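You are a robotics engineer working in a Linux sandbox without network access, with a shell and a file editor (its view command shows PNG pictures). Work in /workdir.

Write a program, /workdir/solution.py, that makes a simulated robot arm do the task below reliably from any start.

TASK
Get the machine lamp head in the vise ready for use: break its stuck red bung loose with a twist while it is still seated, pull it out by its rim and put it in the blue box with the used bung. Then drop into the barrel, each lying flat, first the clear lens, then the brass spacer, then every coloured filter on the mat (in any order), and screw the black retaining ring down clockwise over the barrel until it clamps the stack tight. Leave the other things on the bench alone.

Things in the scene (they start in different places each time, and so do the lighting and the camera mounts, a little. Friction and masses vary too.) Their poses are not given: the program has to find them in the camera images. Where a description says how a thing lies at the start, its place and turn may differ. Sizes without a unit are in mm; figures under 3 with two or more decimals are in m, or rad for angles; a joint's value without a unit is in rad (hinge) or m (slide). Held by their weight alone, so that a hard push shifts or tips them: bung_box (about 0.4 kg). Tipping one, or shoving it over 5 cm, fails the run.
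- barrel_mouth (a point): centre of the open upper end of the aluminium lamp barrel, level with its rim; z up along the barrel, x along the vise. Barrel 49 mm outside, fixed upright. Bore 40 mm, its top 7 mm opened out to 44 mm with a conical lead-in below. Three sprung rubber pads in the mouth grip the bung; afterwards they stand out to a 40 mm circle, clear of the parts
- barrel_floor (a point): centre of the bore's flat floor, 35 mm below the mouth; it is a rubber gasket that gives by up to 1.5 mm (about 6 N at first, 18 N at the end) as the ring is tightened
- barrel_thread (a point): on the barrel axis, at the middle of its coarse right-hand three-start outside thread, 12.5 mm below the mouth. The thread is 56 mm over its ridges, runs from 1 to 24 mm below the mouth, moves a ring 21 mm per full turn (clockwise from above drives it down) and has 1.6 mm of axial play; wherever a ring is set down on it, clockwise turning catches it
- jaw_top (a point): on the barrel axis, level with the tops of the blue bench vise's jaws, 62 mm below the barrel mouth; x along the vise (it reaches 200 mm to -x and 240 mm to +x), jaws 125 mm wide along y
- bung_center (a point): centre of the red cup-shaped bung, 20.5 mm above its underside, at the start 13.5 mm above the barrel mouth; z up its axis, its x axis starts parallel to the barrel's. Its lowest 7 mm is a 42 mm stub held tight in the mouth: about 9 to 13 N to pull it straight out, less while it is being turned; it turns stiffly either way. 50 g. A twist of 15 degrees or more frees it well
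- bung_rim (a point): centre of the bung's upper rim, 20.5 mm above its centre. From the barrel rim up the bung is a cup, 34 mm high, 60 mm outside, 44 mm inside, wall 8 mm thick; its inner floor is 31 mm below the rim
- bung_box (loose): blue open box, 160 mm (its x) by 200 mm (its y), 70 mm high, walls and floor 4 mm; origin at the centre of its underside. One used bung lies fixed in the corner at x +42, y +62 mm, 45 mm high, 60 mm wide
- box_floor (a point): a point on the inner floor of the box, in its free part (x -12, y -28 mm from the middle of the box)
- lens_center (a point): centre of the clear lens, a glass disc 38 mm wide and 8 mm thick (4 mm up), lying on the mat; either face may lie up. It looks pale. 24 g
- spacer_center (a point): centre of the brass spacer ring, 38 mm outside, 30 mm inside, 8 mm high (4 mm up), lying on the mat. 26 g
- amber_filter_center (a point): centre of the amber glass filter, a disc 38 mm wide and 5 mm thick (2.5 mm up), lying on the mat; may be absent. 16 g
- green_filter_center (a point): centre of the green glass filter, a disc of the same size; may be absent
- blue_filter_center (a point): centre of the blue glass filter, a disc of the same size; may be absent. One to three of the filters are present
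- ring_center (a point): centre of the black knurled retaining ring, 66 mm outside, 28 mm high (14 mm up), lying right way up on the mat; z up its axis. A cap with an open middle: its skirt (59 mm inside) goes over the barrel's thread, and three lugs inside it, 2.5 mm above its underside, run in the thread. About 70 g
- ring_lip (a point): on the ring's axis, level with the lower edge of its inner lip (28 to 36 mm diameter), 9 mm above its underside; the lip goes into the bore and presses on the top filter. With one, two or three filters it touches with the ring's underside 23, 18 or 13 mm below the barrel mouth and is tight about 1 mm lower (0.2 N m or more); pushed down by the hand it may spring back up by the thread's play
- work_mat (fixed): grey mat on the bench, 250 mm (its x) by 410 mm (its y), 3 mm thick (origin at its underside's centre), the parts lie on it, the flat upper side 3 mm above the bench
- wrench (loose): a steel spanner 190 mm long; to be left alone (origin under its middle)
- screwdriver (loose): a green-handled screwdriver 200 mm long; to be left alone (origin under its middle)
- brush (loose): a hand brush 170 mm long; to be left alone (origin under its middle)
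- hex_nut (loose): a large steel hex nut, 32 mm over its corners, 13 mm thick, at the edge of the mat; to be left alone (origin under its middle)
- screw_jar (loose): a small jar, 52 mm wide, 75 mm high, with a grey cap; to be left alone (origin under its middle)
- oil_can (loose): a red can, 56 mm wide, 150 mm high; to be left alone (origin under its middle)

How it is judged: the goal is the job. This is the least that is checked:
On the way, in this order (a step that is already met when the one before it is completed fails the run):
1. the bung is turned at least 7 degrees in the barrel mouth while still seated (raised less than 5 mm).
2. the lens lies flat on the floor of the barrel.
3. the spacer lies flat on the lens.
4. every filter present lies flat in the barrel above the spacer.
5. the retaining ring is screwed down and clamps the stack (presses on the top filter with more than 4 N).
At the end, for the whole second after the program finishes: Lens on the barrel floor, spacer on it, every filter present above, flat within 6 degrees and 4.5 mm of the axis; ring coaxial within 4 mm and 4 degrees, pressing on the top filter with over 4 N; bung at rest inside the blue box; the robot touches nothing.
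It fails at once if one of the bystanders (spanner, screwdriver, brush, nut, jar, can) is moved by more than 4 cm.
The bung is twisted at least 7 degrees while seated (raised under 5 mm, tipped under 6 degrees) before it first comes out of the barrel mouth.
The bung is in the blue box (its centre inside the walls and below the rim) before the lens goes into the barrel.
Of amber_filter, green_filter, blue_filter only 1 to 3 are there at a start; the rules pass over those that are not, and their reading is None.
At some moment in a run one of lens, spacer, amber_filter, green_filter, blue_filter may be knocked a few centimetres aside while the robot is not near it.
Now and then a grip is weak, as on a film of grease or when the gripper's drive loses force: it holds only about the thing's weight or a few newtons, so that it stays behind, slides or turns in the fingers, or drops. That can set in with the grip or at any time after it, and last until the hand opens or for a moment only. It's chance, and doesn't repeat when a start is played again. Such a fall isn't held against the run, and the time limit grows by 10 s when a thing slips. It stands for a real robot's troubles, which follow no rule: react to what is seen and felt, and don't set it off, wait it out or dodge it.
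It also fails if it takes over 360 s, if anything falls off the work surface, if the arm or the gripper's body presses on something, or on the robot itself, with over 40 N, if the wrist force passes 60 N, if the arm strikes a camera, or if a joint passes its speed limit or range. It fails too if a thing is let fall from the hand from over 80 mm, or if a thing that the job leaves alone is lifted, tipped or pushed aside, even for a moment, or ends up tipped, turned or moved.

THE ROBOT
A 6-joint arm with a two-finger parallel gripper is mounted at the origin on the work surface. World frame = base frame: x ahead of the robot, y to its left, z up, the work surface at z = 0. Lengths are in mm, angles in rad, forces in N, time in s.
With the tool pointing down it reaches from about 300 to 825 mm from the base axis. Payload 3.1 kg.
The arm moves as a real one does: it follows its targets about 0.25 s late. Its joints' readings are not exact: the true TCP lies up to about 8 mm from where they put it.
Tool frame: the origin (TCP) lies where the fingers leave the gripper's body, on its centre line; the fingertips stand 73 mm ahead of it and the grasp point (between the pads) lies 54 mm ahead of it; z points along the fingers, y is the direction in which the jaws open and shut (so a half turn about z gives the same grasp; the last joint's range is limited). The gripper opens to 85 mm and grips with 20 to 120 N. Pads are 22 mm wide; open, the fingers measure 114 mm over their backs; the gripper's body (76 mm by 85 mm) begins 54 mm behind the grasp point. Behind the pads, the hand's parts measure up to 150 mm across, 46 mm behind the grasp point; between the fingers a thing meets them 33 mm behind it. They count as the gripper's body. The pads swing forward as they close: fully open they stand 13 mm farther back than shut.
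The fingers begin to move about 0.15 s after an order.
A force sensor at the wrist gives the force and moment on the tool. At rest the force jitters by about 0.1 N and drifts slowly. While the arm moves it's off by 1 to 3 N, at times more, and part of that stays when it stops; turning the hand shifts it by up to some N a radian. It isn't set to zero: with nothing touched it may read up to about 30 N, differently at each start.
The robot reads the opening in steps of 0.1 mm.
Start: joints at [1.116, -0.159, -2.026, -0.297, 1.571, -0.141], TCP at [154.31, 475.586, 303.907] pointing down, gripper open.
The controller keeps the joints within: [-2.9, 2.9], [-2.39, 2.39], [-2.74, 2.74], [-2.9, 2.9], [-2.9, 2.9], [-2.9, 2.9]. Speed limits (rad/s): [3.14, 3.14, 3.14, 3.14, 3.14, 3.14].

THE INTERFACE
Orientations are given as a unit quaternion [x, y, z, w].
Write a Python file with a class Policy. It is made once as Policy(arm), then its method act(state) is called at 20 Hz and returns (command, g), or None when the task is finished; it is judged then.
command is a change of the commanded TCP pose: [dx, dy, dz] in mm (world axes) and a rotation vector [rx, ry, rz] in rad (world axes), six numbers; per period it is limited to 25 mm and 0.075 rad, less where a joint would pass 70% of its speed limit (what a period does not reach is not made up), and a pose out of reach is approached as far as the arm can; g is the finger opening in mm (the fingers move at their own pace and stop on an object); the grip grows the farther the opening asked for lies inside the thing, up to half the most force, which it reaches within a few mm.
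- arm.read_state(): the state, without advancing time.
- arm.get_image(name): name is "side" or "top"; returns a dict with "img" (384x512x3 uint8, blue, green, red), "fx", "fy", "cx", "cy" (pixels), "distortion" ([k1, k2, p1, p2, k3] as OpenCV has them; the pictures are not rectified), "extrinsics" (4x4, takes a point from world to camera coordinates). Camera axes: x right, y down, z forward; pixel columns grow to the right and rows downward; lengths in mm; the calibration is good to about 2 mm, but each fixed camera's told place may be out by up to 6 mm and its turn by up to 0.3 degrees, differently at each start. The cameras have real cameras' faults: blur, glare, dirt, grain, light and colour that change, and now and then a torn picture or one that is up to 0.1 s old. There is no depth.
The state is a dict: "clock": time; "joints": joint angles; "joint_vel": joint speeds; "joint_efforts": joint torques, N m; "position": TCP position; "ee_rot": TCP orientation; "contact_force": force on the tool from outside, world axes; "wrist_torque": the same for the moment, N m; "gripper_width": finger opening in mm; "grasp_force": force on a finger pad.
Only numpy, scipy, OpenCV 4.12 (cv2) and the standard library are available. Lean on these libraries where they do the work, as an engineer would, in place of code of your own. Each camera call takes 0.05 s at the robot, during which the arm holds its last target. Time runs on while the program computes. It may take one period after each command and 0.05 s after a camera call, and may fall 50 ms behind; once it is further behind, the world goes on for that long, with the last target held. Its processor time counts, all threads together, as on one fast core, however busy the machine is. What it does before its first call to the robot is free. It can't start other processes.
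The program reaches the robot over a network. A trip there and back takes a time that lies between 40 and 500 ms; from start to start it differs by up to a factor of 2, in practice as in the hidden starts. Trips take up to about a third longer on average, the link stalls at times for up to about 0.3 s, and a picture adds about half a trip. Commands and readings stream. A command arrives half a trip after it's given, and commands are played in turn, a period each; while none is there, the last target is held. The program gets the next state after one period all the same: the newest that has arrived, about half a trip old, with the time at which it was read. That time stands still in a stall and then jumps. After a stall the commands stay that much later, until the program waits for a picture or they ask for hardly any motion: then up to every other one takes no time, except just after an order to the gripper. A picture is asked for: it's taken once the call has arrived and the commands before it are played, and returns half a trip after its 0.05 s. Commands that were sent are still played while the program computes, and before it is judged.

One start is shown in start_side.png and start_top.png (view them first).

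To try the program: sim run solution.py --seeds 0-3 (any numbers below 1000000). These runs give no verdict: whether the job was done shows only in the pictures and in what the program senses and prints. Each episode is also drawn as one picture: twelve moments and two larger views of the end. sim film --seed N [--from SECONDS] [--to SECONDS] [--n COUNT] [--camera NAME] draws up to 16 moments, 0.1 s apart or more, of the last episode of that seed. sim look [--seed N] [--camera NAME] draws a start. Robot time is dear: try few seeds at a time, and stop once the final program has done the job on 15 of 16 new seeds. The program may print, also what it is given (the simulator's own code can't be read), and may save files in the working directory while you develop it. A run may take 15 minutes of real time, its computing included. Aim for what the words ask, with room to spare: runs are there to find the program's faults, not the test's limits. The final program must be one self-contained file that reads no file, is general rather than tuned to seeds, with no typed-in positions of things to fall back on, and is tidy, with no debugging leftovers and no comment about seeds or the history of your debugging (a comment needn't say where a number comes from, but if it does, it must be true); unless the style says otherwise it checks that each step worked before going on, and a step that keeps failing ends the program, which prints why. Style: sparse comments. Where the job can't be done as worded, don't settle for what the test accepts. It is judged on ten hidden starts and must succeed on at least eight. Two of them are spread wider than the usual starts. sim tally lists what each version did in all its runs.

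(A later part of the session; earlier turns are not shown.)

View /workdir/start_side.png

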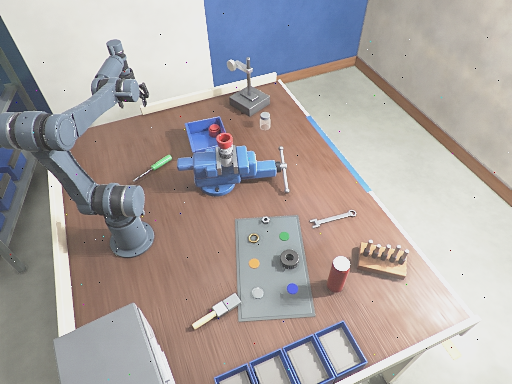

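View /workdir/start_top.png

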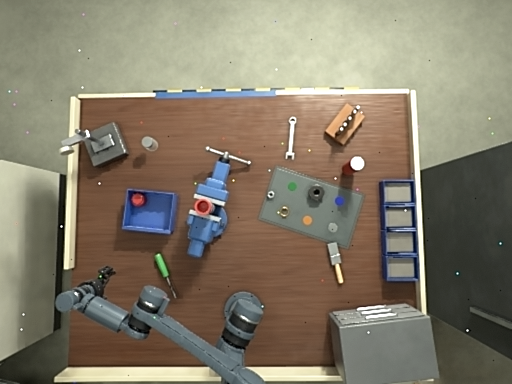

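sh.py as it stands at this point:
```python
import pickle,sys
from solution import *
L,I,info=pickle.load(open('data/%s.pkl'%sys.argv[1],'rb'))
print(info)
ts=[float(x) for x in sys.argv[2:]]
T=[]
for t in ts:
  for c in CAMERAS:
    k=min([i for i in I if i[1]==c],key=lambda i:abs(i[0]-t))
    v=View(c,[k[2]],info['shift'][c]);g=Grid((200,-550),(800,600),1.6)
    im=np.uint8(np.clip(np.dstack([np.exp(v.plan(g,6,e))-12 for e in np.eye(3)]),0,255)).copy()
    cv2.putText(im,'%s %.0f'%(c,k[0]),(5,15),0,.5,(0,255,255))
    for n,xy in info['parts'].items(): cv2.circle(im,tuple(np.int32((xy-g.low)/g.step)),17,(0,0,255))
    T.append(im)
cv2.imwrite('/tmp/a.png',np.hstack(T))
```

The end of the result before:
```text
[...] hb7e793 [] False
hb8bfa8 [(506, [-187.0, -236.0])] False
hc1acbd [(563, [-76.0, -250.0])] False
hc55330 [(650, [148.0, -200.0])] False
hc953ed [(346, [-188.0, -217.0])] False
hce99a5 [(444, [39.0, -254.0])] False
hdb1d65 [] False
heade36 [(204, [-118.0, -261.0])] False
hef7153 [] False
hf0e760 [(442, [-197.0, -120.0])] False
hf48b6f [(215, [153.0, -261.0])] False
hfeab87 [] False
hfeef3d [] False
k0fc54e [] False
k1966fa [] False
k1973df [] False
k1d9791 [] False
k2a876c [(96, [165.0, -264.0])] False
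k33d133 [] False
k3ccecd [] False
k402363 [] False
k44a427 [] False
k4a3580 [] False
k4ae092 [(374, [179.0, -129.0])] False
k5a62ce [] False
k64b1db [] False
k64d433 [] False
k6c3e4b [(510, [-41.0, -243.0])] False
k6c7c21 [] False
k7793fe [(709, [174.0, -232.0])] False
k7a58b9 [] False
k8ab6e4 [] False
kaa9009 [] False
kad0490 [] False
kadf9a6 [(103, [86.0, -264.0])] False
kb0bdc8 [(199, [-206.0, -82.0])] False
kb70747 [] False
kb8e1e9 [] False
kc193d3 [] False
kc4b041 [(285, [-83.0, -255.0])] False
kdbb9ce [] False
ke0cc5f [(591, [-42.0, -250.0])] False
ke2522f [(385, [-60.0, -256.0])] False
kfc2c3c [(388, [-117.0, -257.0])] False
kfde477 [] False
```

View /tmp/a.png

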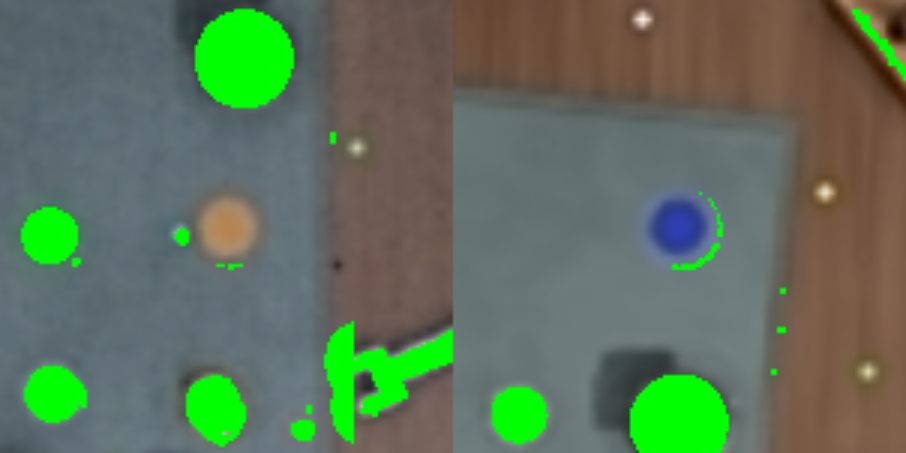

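```bash
cd /workdir && awk 'length>100' solution.py; python3 - <<'E'
import re,collections
s=open('solution.py').read()
for n in re.findall(r'def (\w+)',s)+re.findall(r'\b([A-Z_]{4,})\b',s):
    if len(re.findall(r'\b'+n+r'\b',s))<2: print('unused',n)
E
md5sum solution.py; sim run solution.py --seeds 300-303
```

```text
unused act
unused INTER_LINEAR
a23c01717db6a7e790cdc574608a54b1  solution.py
seed 300: ran (201.19 s, 4.63 s of it while the program computed)
  peaks (forces smoothed over 0.04 s; joint_speed as a share of its limit): {'wrist_N': 24.44, 'joint_speed': 0.44}
  printed:
    Done: the stack is in the barrel and the ring is tight.
seed 301: ran (234.12 s, 6.1 s of it while the program computed)
  peaks (forces smoothed over 0.04 s; joint_speed as a share of its limit): {'wrist_N': 22.46, 'joint_speed': 0.44}
  printed:
    Done: the stack is in the barrel and the ring is tight.
seed 302: ran (232.07 s, 6.17 s of it while the program computed)
  peaks (forces smoothed over 0.04 s; joint_speed as a share of its limit): {'wrist_N': 26.8, 'joint_speed': 0.51}
  printed:
    Done: the stack is in the barrel and the ring is tight.
seed 303: ran (199.2 s, 4.82 s of it while the program computed)
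  peaks (forces smoothed over 0.04 s; joint_speed as a share of its limit): {'wrist_N': 19.24, 'joint_speed': 0.44}
  printed:
    Done: the stack is in the barrel and the ring is tight.
seed 300 drawn, picture: /workdir/pics/film_111_300.png
seed 301 drawn, picture: /workdir/pics/film_111_301.png
seed 302 drawn, picture: /workdir/pics/film_111_302.png
seed 303 drawn, picture: /workdir/pics/film_111_303.png
4 run
```

```bash
cd /workdir && cat > ends.py <<'E'
import sys,glob,os,subprocess,cv2,numpy as np
R=[]
for s in sys.argv[1:]:
    f=max(glob.glob('pics/film_*_%s.png'%s),key=os.path.getmtime);im=cv2.imread(f)
    top,side=im[675:,:600],im[675:,600:]
    p=subprocess.check_output(['sim','look','--seed',s,'--camera','top'],text=True).split()[-1]
    st=cv2.resize(cv2.imread(p),(600,450))
    d=cv2.cvtColor(top,cv2.COLOR_BGR2GRAY);e=cv2.cvtColor(st,cv2.COLOR_BGR2GRAY)
    e=np.uint8(np.clip(e*(np.median(d[110:330,80:480])/np.median(e[110:330,80:480])),0,255))
    c=lambda a:cv2.resize(a[85:345,70:490],None,fx=1.5,fy=1.5,interpolation=cv2.INTER_CUBIC)
    r=np.hstack([c(top),c(np.dstack([d,d,e])),cv2.resize(side[110:305,190:430],None,fx=2,fy=2,interpolation=cv2.INTER_CUBIC)])
    cv2.putText(r,s,(5,20),0,.7,(0,255,255),2);R.append(r)
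cv2.imwrite('/tmp/a.png',np.vstack(R))
E
python3 ends.py 300 301 302 303
```

View /tmp/a.png

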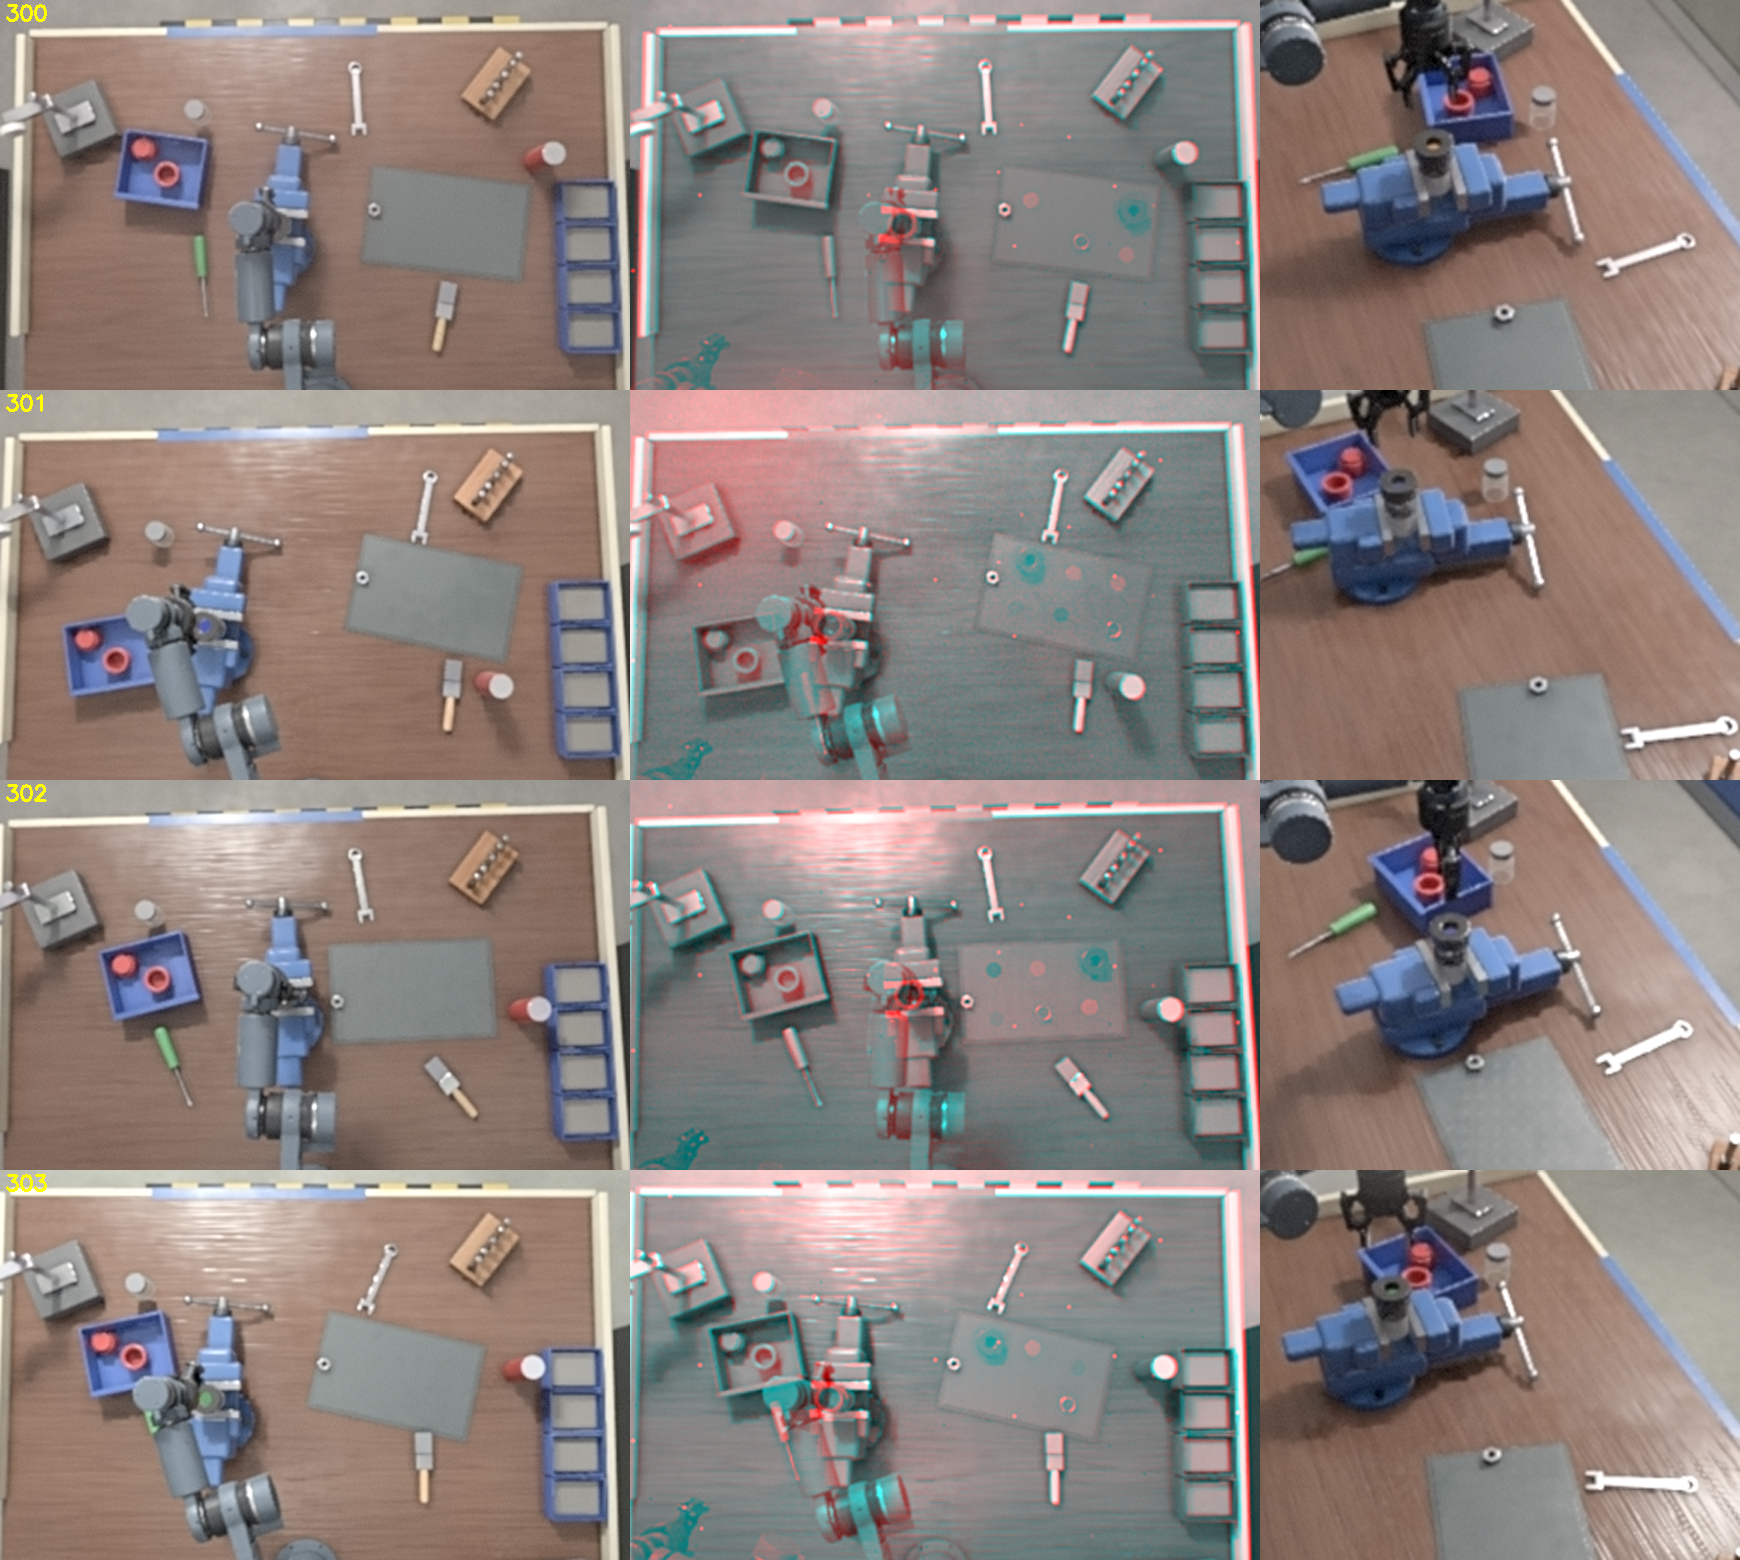

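```bash
cd /workdir && sim run solution.py --seeds 304-307 | grep -v drawn; python3 ends.py 304 305 306 307
```

View /tmp/a.png

```text
seed 304: ran (216.73 s, 4.62 s of it while the program computed)
  peaks (forces smoothed over 0.04 s; joint_speed as a share of its limit): {'wrist_N': 27.08, 'joint_speed': 0.44}
  printed:
    Done: the stack is in the barrel and the ring is tight.
seed 305: ran (254.87 s, 5.9 s of it while the program computed)
  peaks (forces smoothed over 0.04 s; joint_speed as a share of its limit): {'wrist_N': 35.35, 'joint_speed': 0.53}
  printed:
    169 s, putting in the green: the green slipped from the fingers
    Done: the stack is in the barrel and the ring is tight.
seed 306: ran (201.09 s, 4.63 s of it while the program computed)
  peaks (forces smoothed over 0.04 s; joint_speed as a share of its limit): {'wrist_N': 25.89, 'joint_speed': 0.44}
  printed:
    Done: the stack is in the barrel and the ring is tight.
seed 307: ran (207.69 s, 4.85 s of it while the program computed)
  peaks (forces smoothed over 0.04 s; joint_speed as a share of its limit): {'wrist_N': 29.04, 'joint_speed': 0.44}
  printed:
    Done: the stack is in the barrel and the ring is tight.
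4 run
```

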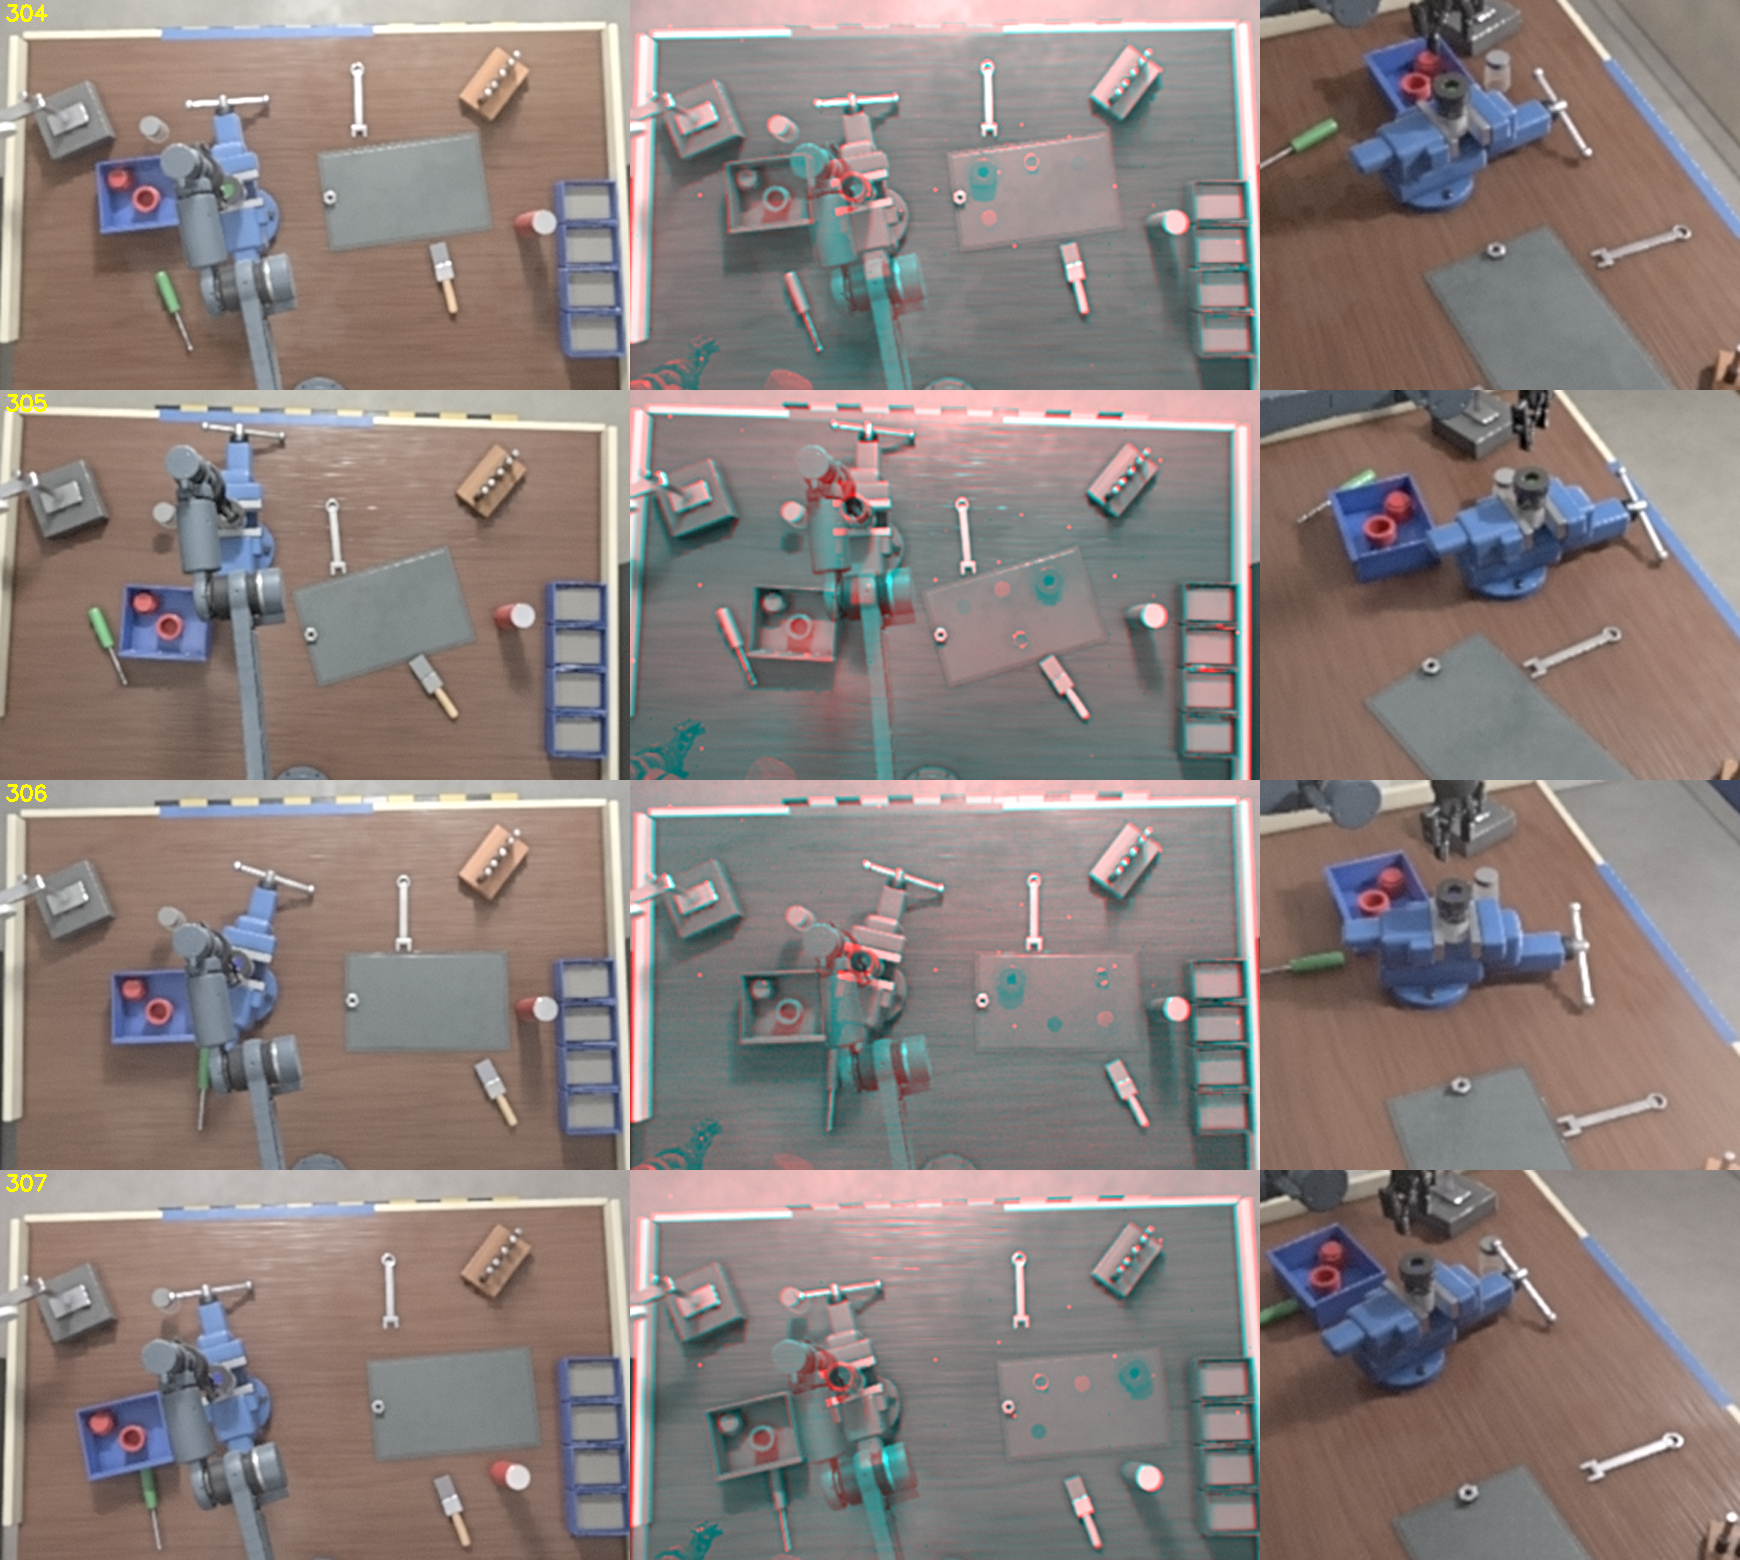

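```bash
cd /workdir && p=$(sim film --seed 305 --from 150 --to 210 --n 16 --camera side | awk '{print $NF}' | tail -1); cp $p /tmp/b.png; sim run solution.py --seeds 308-311 | grep -v drawn; python3 ends.py 308 309 310 311
```

View /tmp/b.png

View /tmp/a.png

```text
seed 308: ran (246.0 s, 5.42 s of it while the program computed)
  peaks (forces smoothed over 0.04 s; joint_speed as a share of its limit): {'wrist_N': 26.06, 'joint_speed': 0.53}
  printed:
    Done: the stack is in the barrel and the ring is tight.
seed 309: ran (252.56 s, 5.98 s of it while the program computed)
  peaks (forces smoothed over 0.04 s; joint_speed as a share of its limit): {'wrist_N': 24.87, 'joint_speed': 0.51}
  printed:
    55 s, taking the bung to the box: the bung slipped from the fingers
    Done: the stack is in the barrel and the ring is tight.
seed 310: ran (227.91 s, 5.16 s of it while the program computed)
  peaks (forces smoothed over 0.04 s; joint_speed as a share of its limit): {'wrist_N': 20.06, 'joint_speed': 0.44}
  printed:
    115 s, putting in the spacer: the spacer slipped from the fingers
    Done: the stack is in the barrel and the ring is tight.
seed 311: ran (198.04 s, 4.56 s of it while the program computed)
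  peaks (forces smoothed over 0.04 s; joint_speed as a share of its limit): {'wrist_N': 20.58, 'joint_speed': 0.47}
  printed:
    Done: the stack is in the barrel and the ring is tight.
4 run
```

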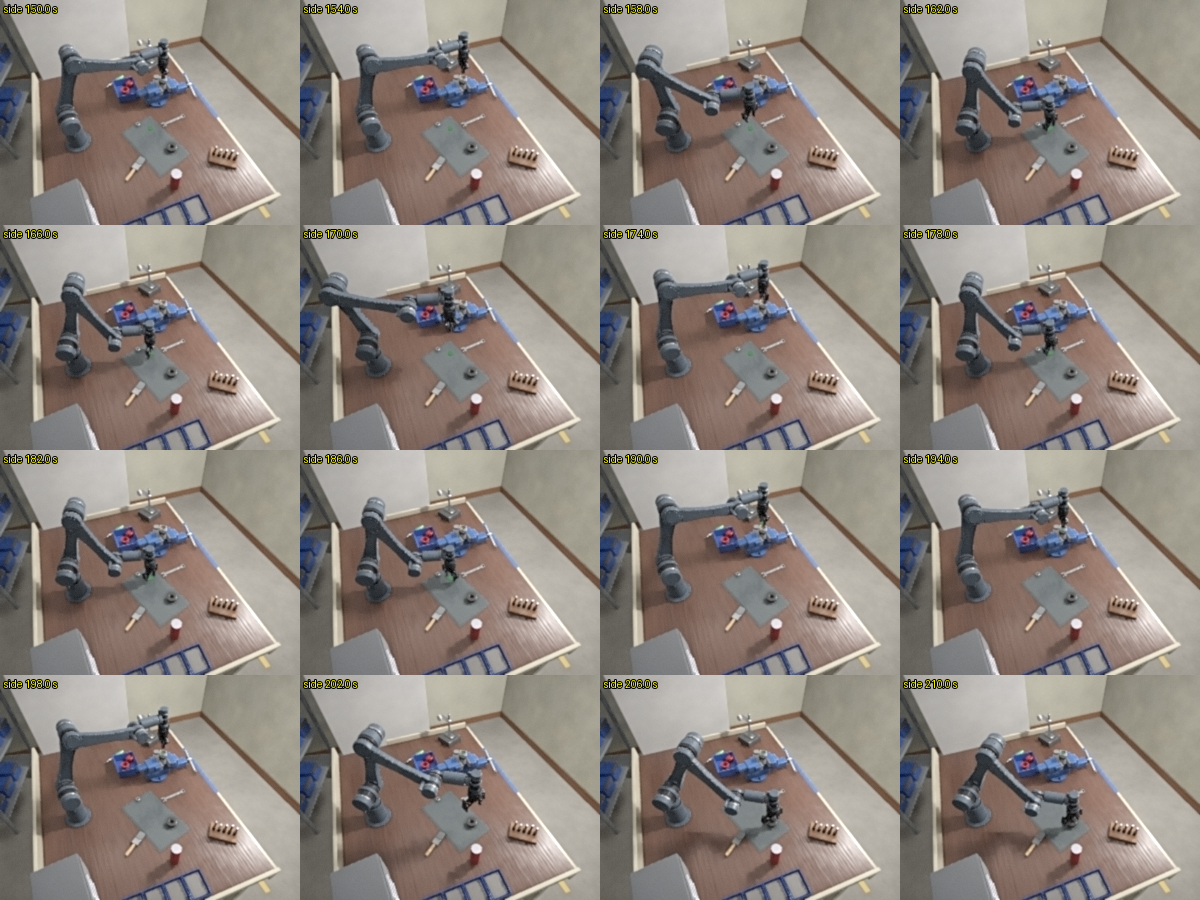

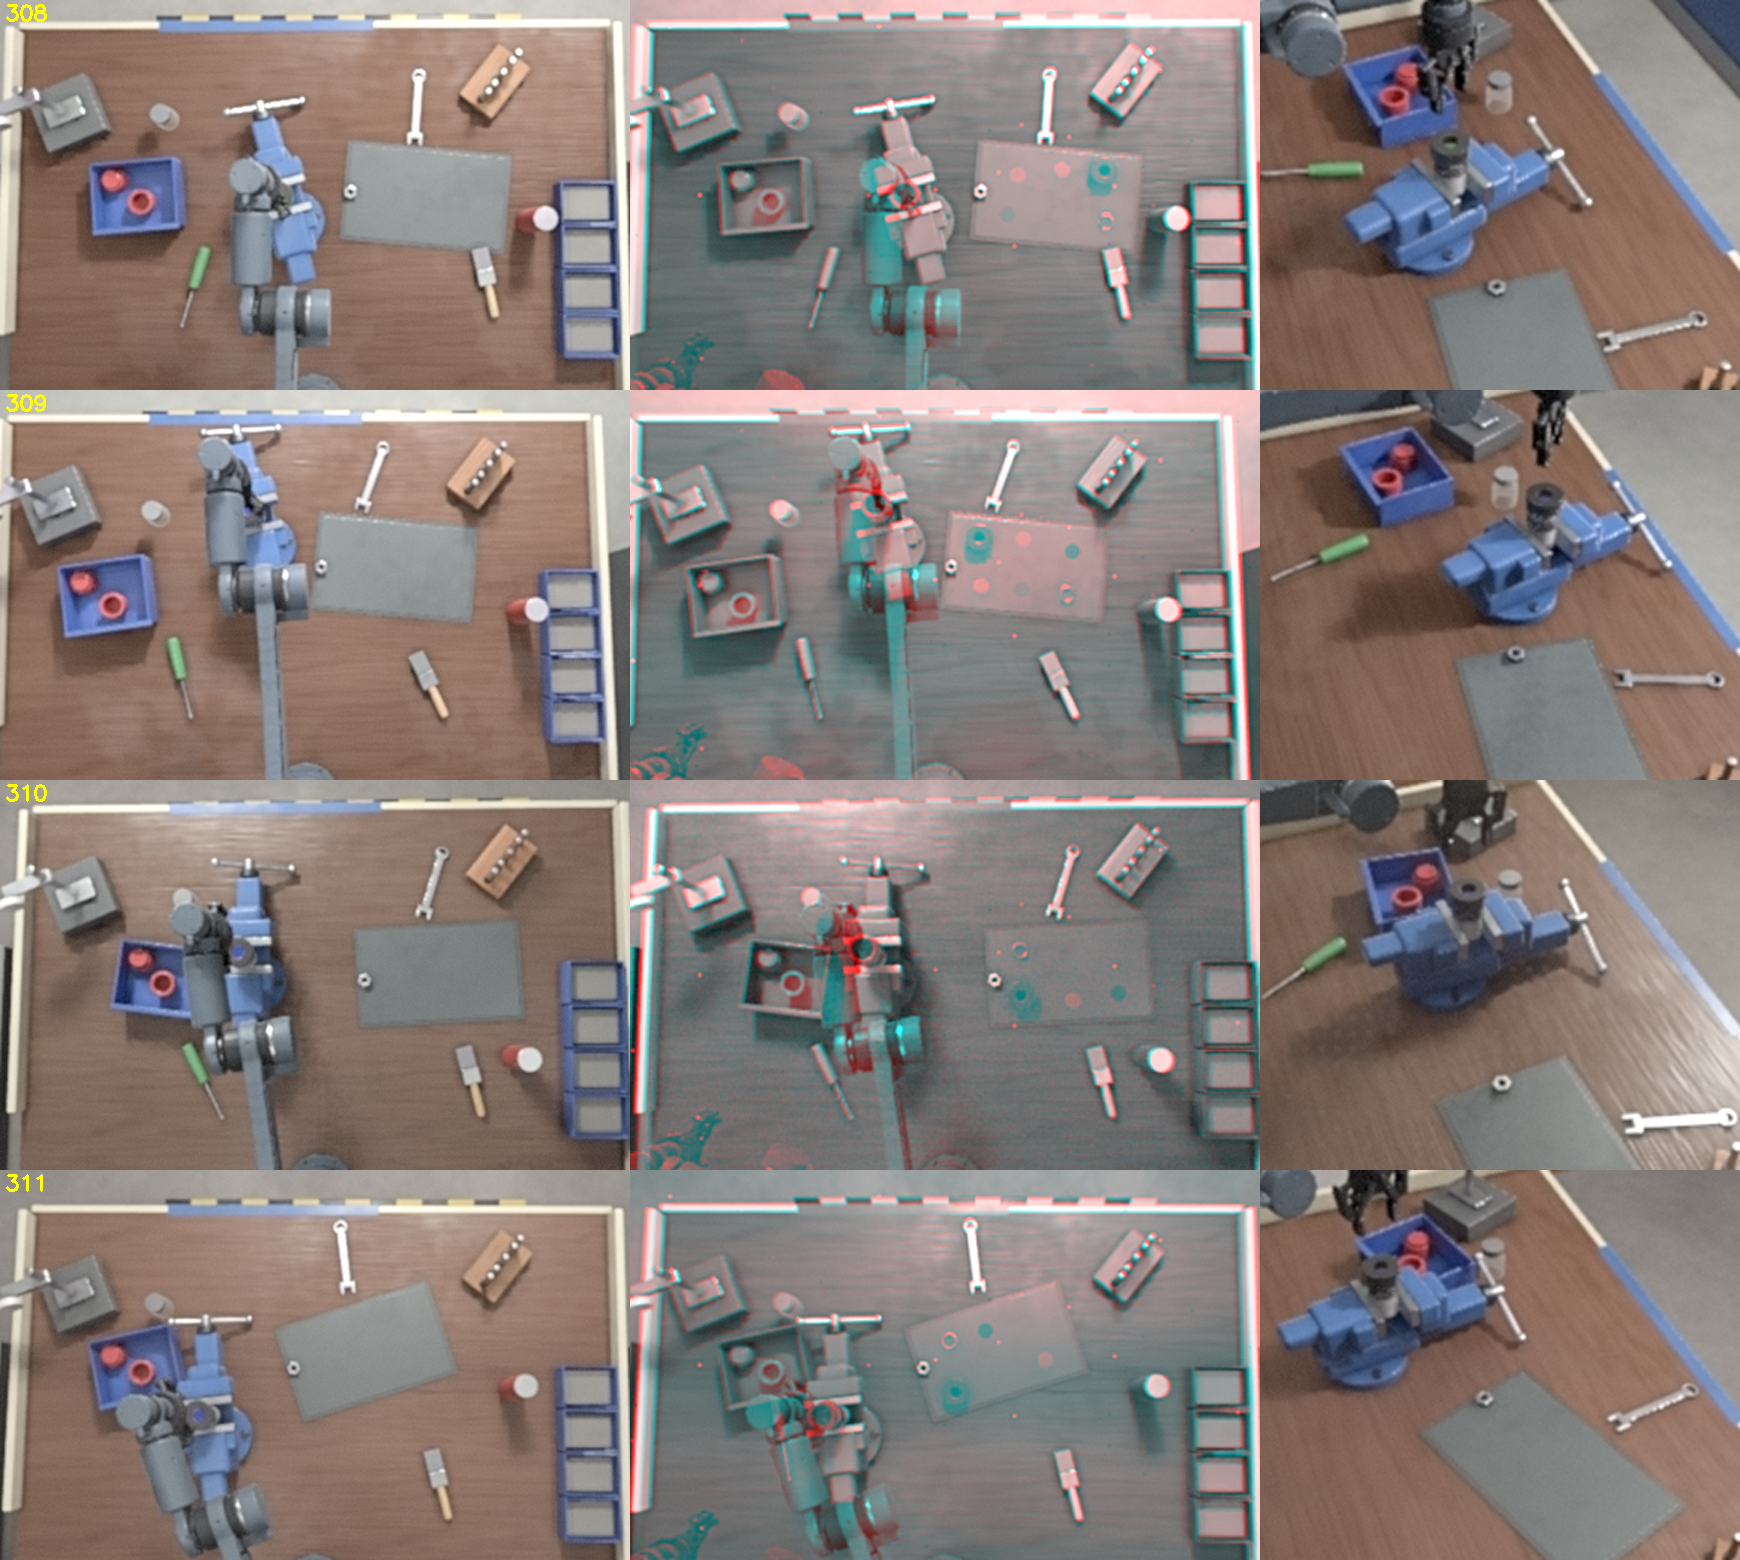

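```bash
cd /workdir && sim run solution.py --seeds 312-315 | grep -v drawn; python3 ends.py 312 313 314 315; md5sum solution.py; sim tally
```

View /tmp/a.png

```text
seed 312: ran (273.32 s, 6.53 s of it while the program computed)
  peaks (forces smoothed over 0.04 s; joint_speed as a share of its limit): {'wrist_N': 32.9, 'joint_speed': 0.51}
  printed:
    120 s, putting in the spacer: the spacer slipped from the fingers
    139 s, putting in the spacer: the spacer slipped from the fingers
    Done: the stack is in the barrel and the ring is tight.
seed 313: ran (232.32 s, 5.37 s of it while the program computed)
  peaks (forces smoothed over 0.04 s; joint_speed as a share of its limit): {'wrist_N': 29.08, 'joint_speed': 0.44}
  printed:
    Done: the stack is in the barrel and the ring is tight.
seed 314: ran (214.39 s, 4.61 s of it while the program computed)
  peaks (forces smoothed over 0.04 s; joint_speed as a share of its limit): {'wrist_N': 31.48, 'joint_speed': 0.5}
  printed:
    Done: the stack is in the barrel and the ring is tight.
seed 315: ran (207.83 s, 5.32 s of it while the program computed)
  peaks (forces smoothed over 0.04 s; joint_speed as a share of its limit): {'wrist_N': 26.81, 'joint_speed': 0.51}
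  printed:
    Done: the stack is in the barrel and the ring is tight.
4 run
a23c01717db6a7e790cdc574608a54b1  solution.py
versions 1-9: 28 runs
version 10, dev2.py: 1 runs, on seeds 4; peak wrist force 17 N, highest fall 0 mm, largest shift of a thing to be left alone 0 mm
version 11, dev2.py: 1 runs, on seeds 4; peak wrist force 62 N, highest fall 13 mm, largest shift of a thing to be left alone 0 mm
version 12, dev2.py: 1 runs, on seeds 4; peak wrist force 25 N, highest fall 16 mm, largest shift of a thing to be left alone 0 mm
version 13, dev.py: 4 runs, on seeds 6-9; peak wrist force 31 N, highest fall 19 mm, largest shift of a thing to be left alone 0 mm
version 14, dev3.py: 1 runs, on seeds 10; peak wrist force 44 N, highest fall 94 mm, largest shift of a thing to be left alone 0 mm
version 15, dev3.py: 1 runs, on seeds 10; peak wrist force 23 N, highest fall 223 mm, largest shift of a thing to be left alone 0 mm
version 16, dev3.py: 1 runs, on seeds 11; peak wrist force 51 N, highest fall 190 mm, largest shift of a thing to be left alone 58 mm
version 17, dev.py: 2 runs, on seeds 3,5; peak wrist force 34 N, highest fall 13 mm, largest shift of a thing to be left alone 2 mm
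version 18, grab.py: 32 runs, on seeds 200-231; peak wrist force 0 N, highest fall 0 mm, largest shift of a thing to be left alone 0 mm
version 19, grab.py: 32 runs, on seeds 232-263; peak wrist force 0 N, highest fall 0 mm, largest shift of a thing to be left alone 0 mm
version 20, dev.py: 3 runs, on seeds 207,224,228; peak wrist force 31 N, highest fall 16 mm, largest shift of a thing to be left alone 2 mm
version 21, solution.py as it stands: 16 runs, on seeds 300-315; peak wrist force 35 N, highest fall 21 mm, largest shift of a thing to be left alone 0 mm
```

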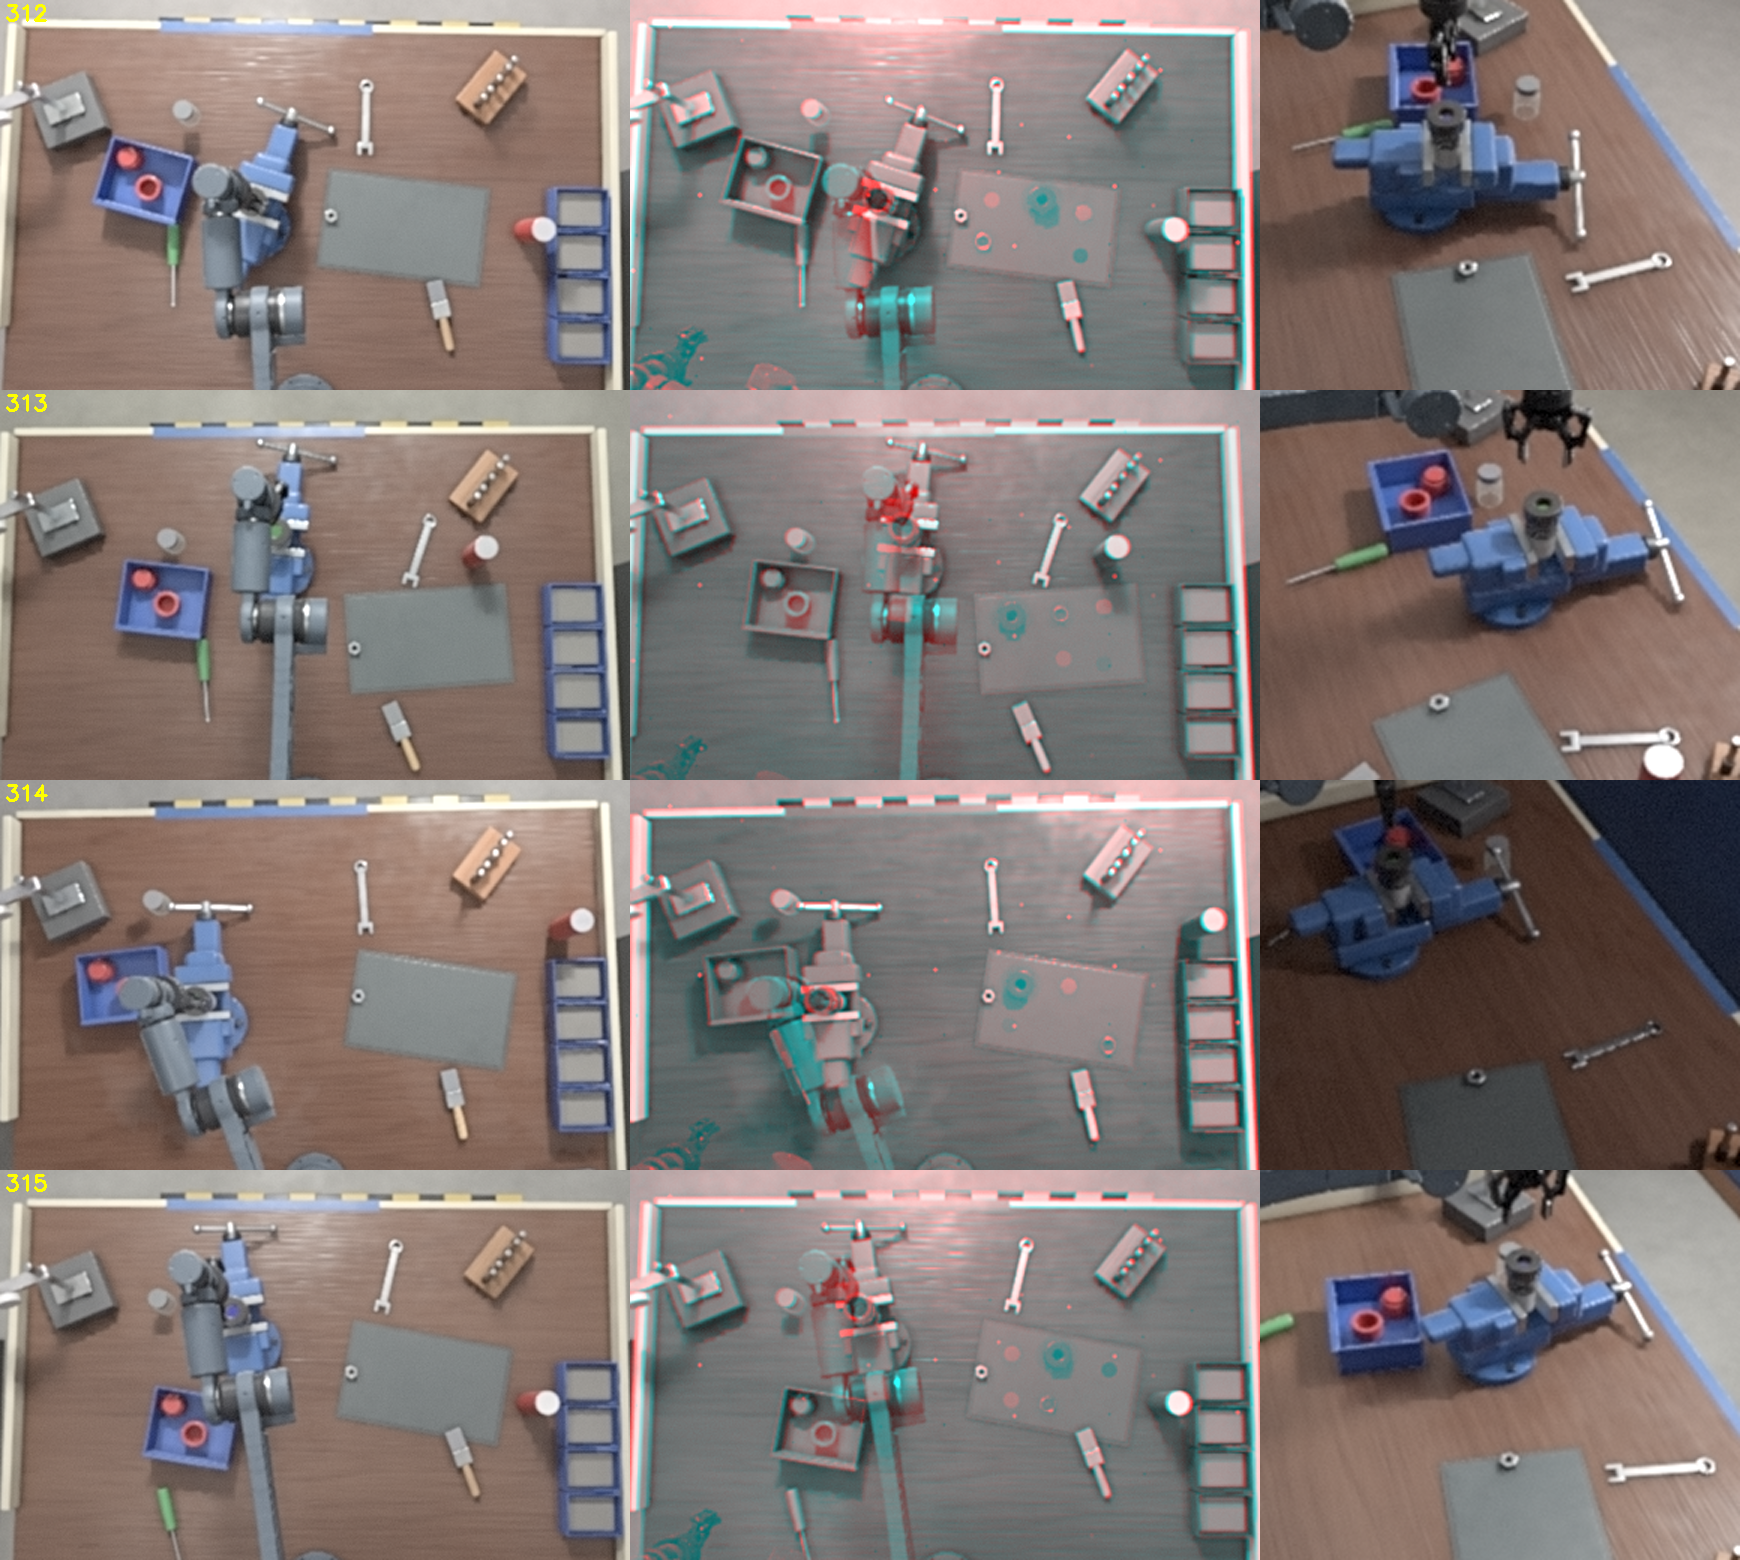

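```bash
cd /workdir && p=$(sim film --seed 314 --from 160 --to 185 --n 4 --camera top | awk '{print $NF}' | tail -1); cp $p /tmp/b.png; grep -n '#' solution.py; grep -nE 'open\(|pickle|seed' solution.py; wc -l solution.py
```

View /tmp/b.png

```text
19:# Weights on log blue, green, red.
168:    if name == "lens":  # only a little paler than an even ground, unlike steel or bristles
170:    if name == "spacer":  # from the top its colour smears into a spot; on wood its shine tells
430:    # a grey thing that reaches on to the mat's edge is lost there against the mat
445:PITCH = 21 / (2 * np.pi)  # mm per rad
446:TIGHT = 0.38  # N m
448:DISC_GRIP, RING_GRIP = 1.2, 8.0  # fingertips above the part's underside
644:            tight = torque - 0.02 * abs(push) > TIGHT  # the hand's own push adds friction
663:        self.level = MAT_TOP  # this, cup, axis, mouth and clear are as the arm reads them
704:    # Seeing
834:    # Handling
925:    # The job
1053:        hollow = name == "spacer"  # lying flat, it lets the fingers through
1116 solution.py
```

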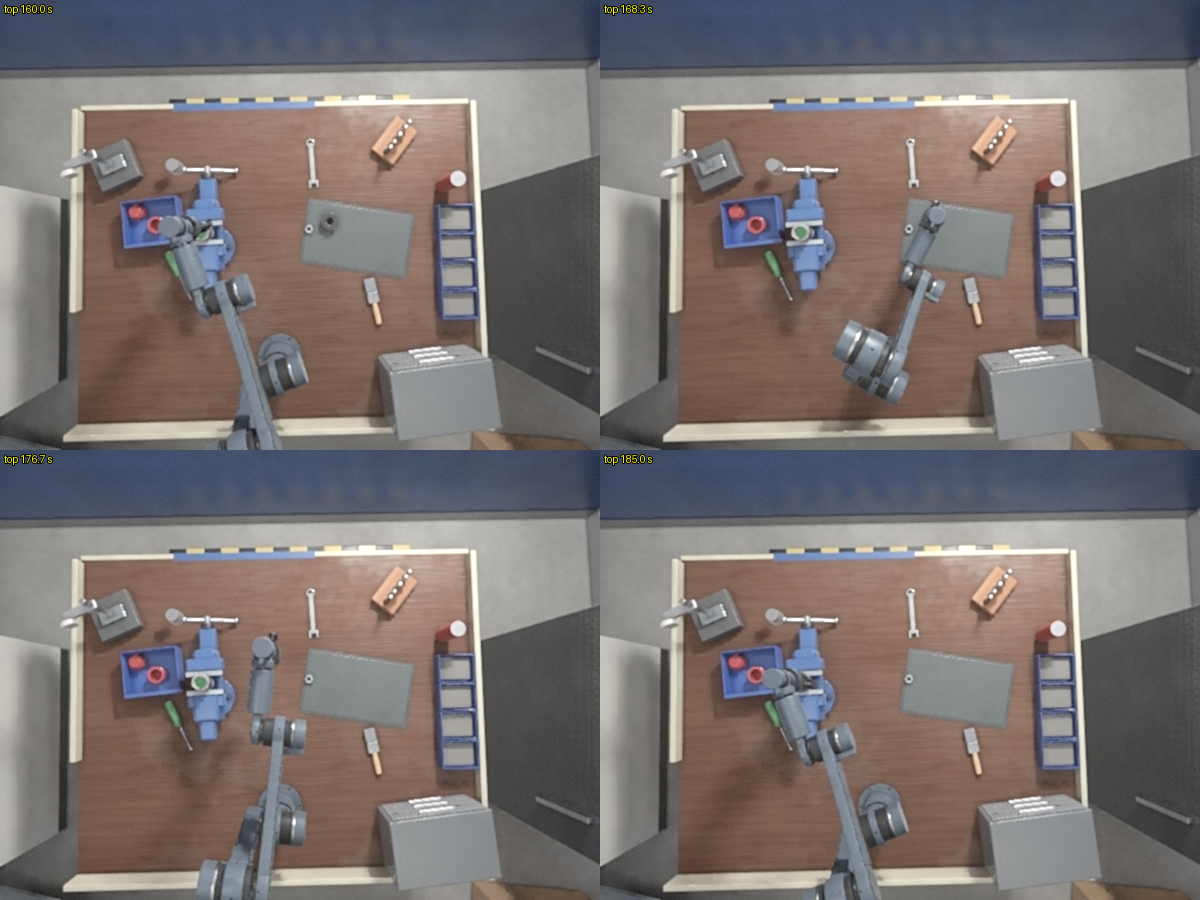

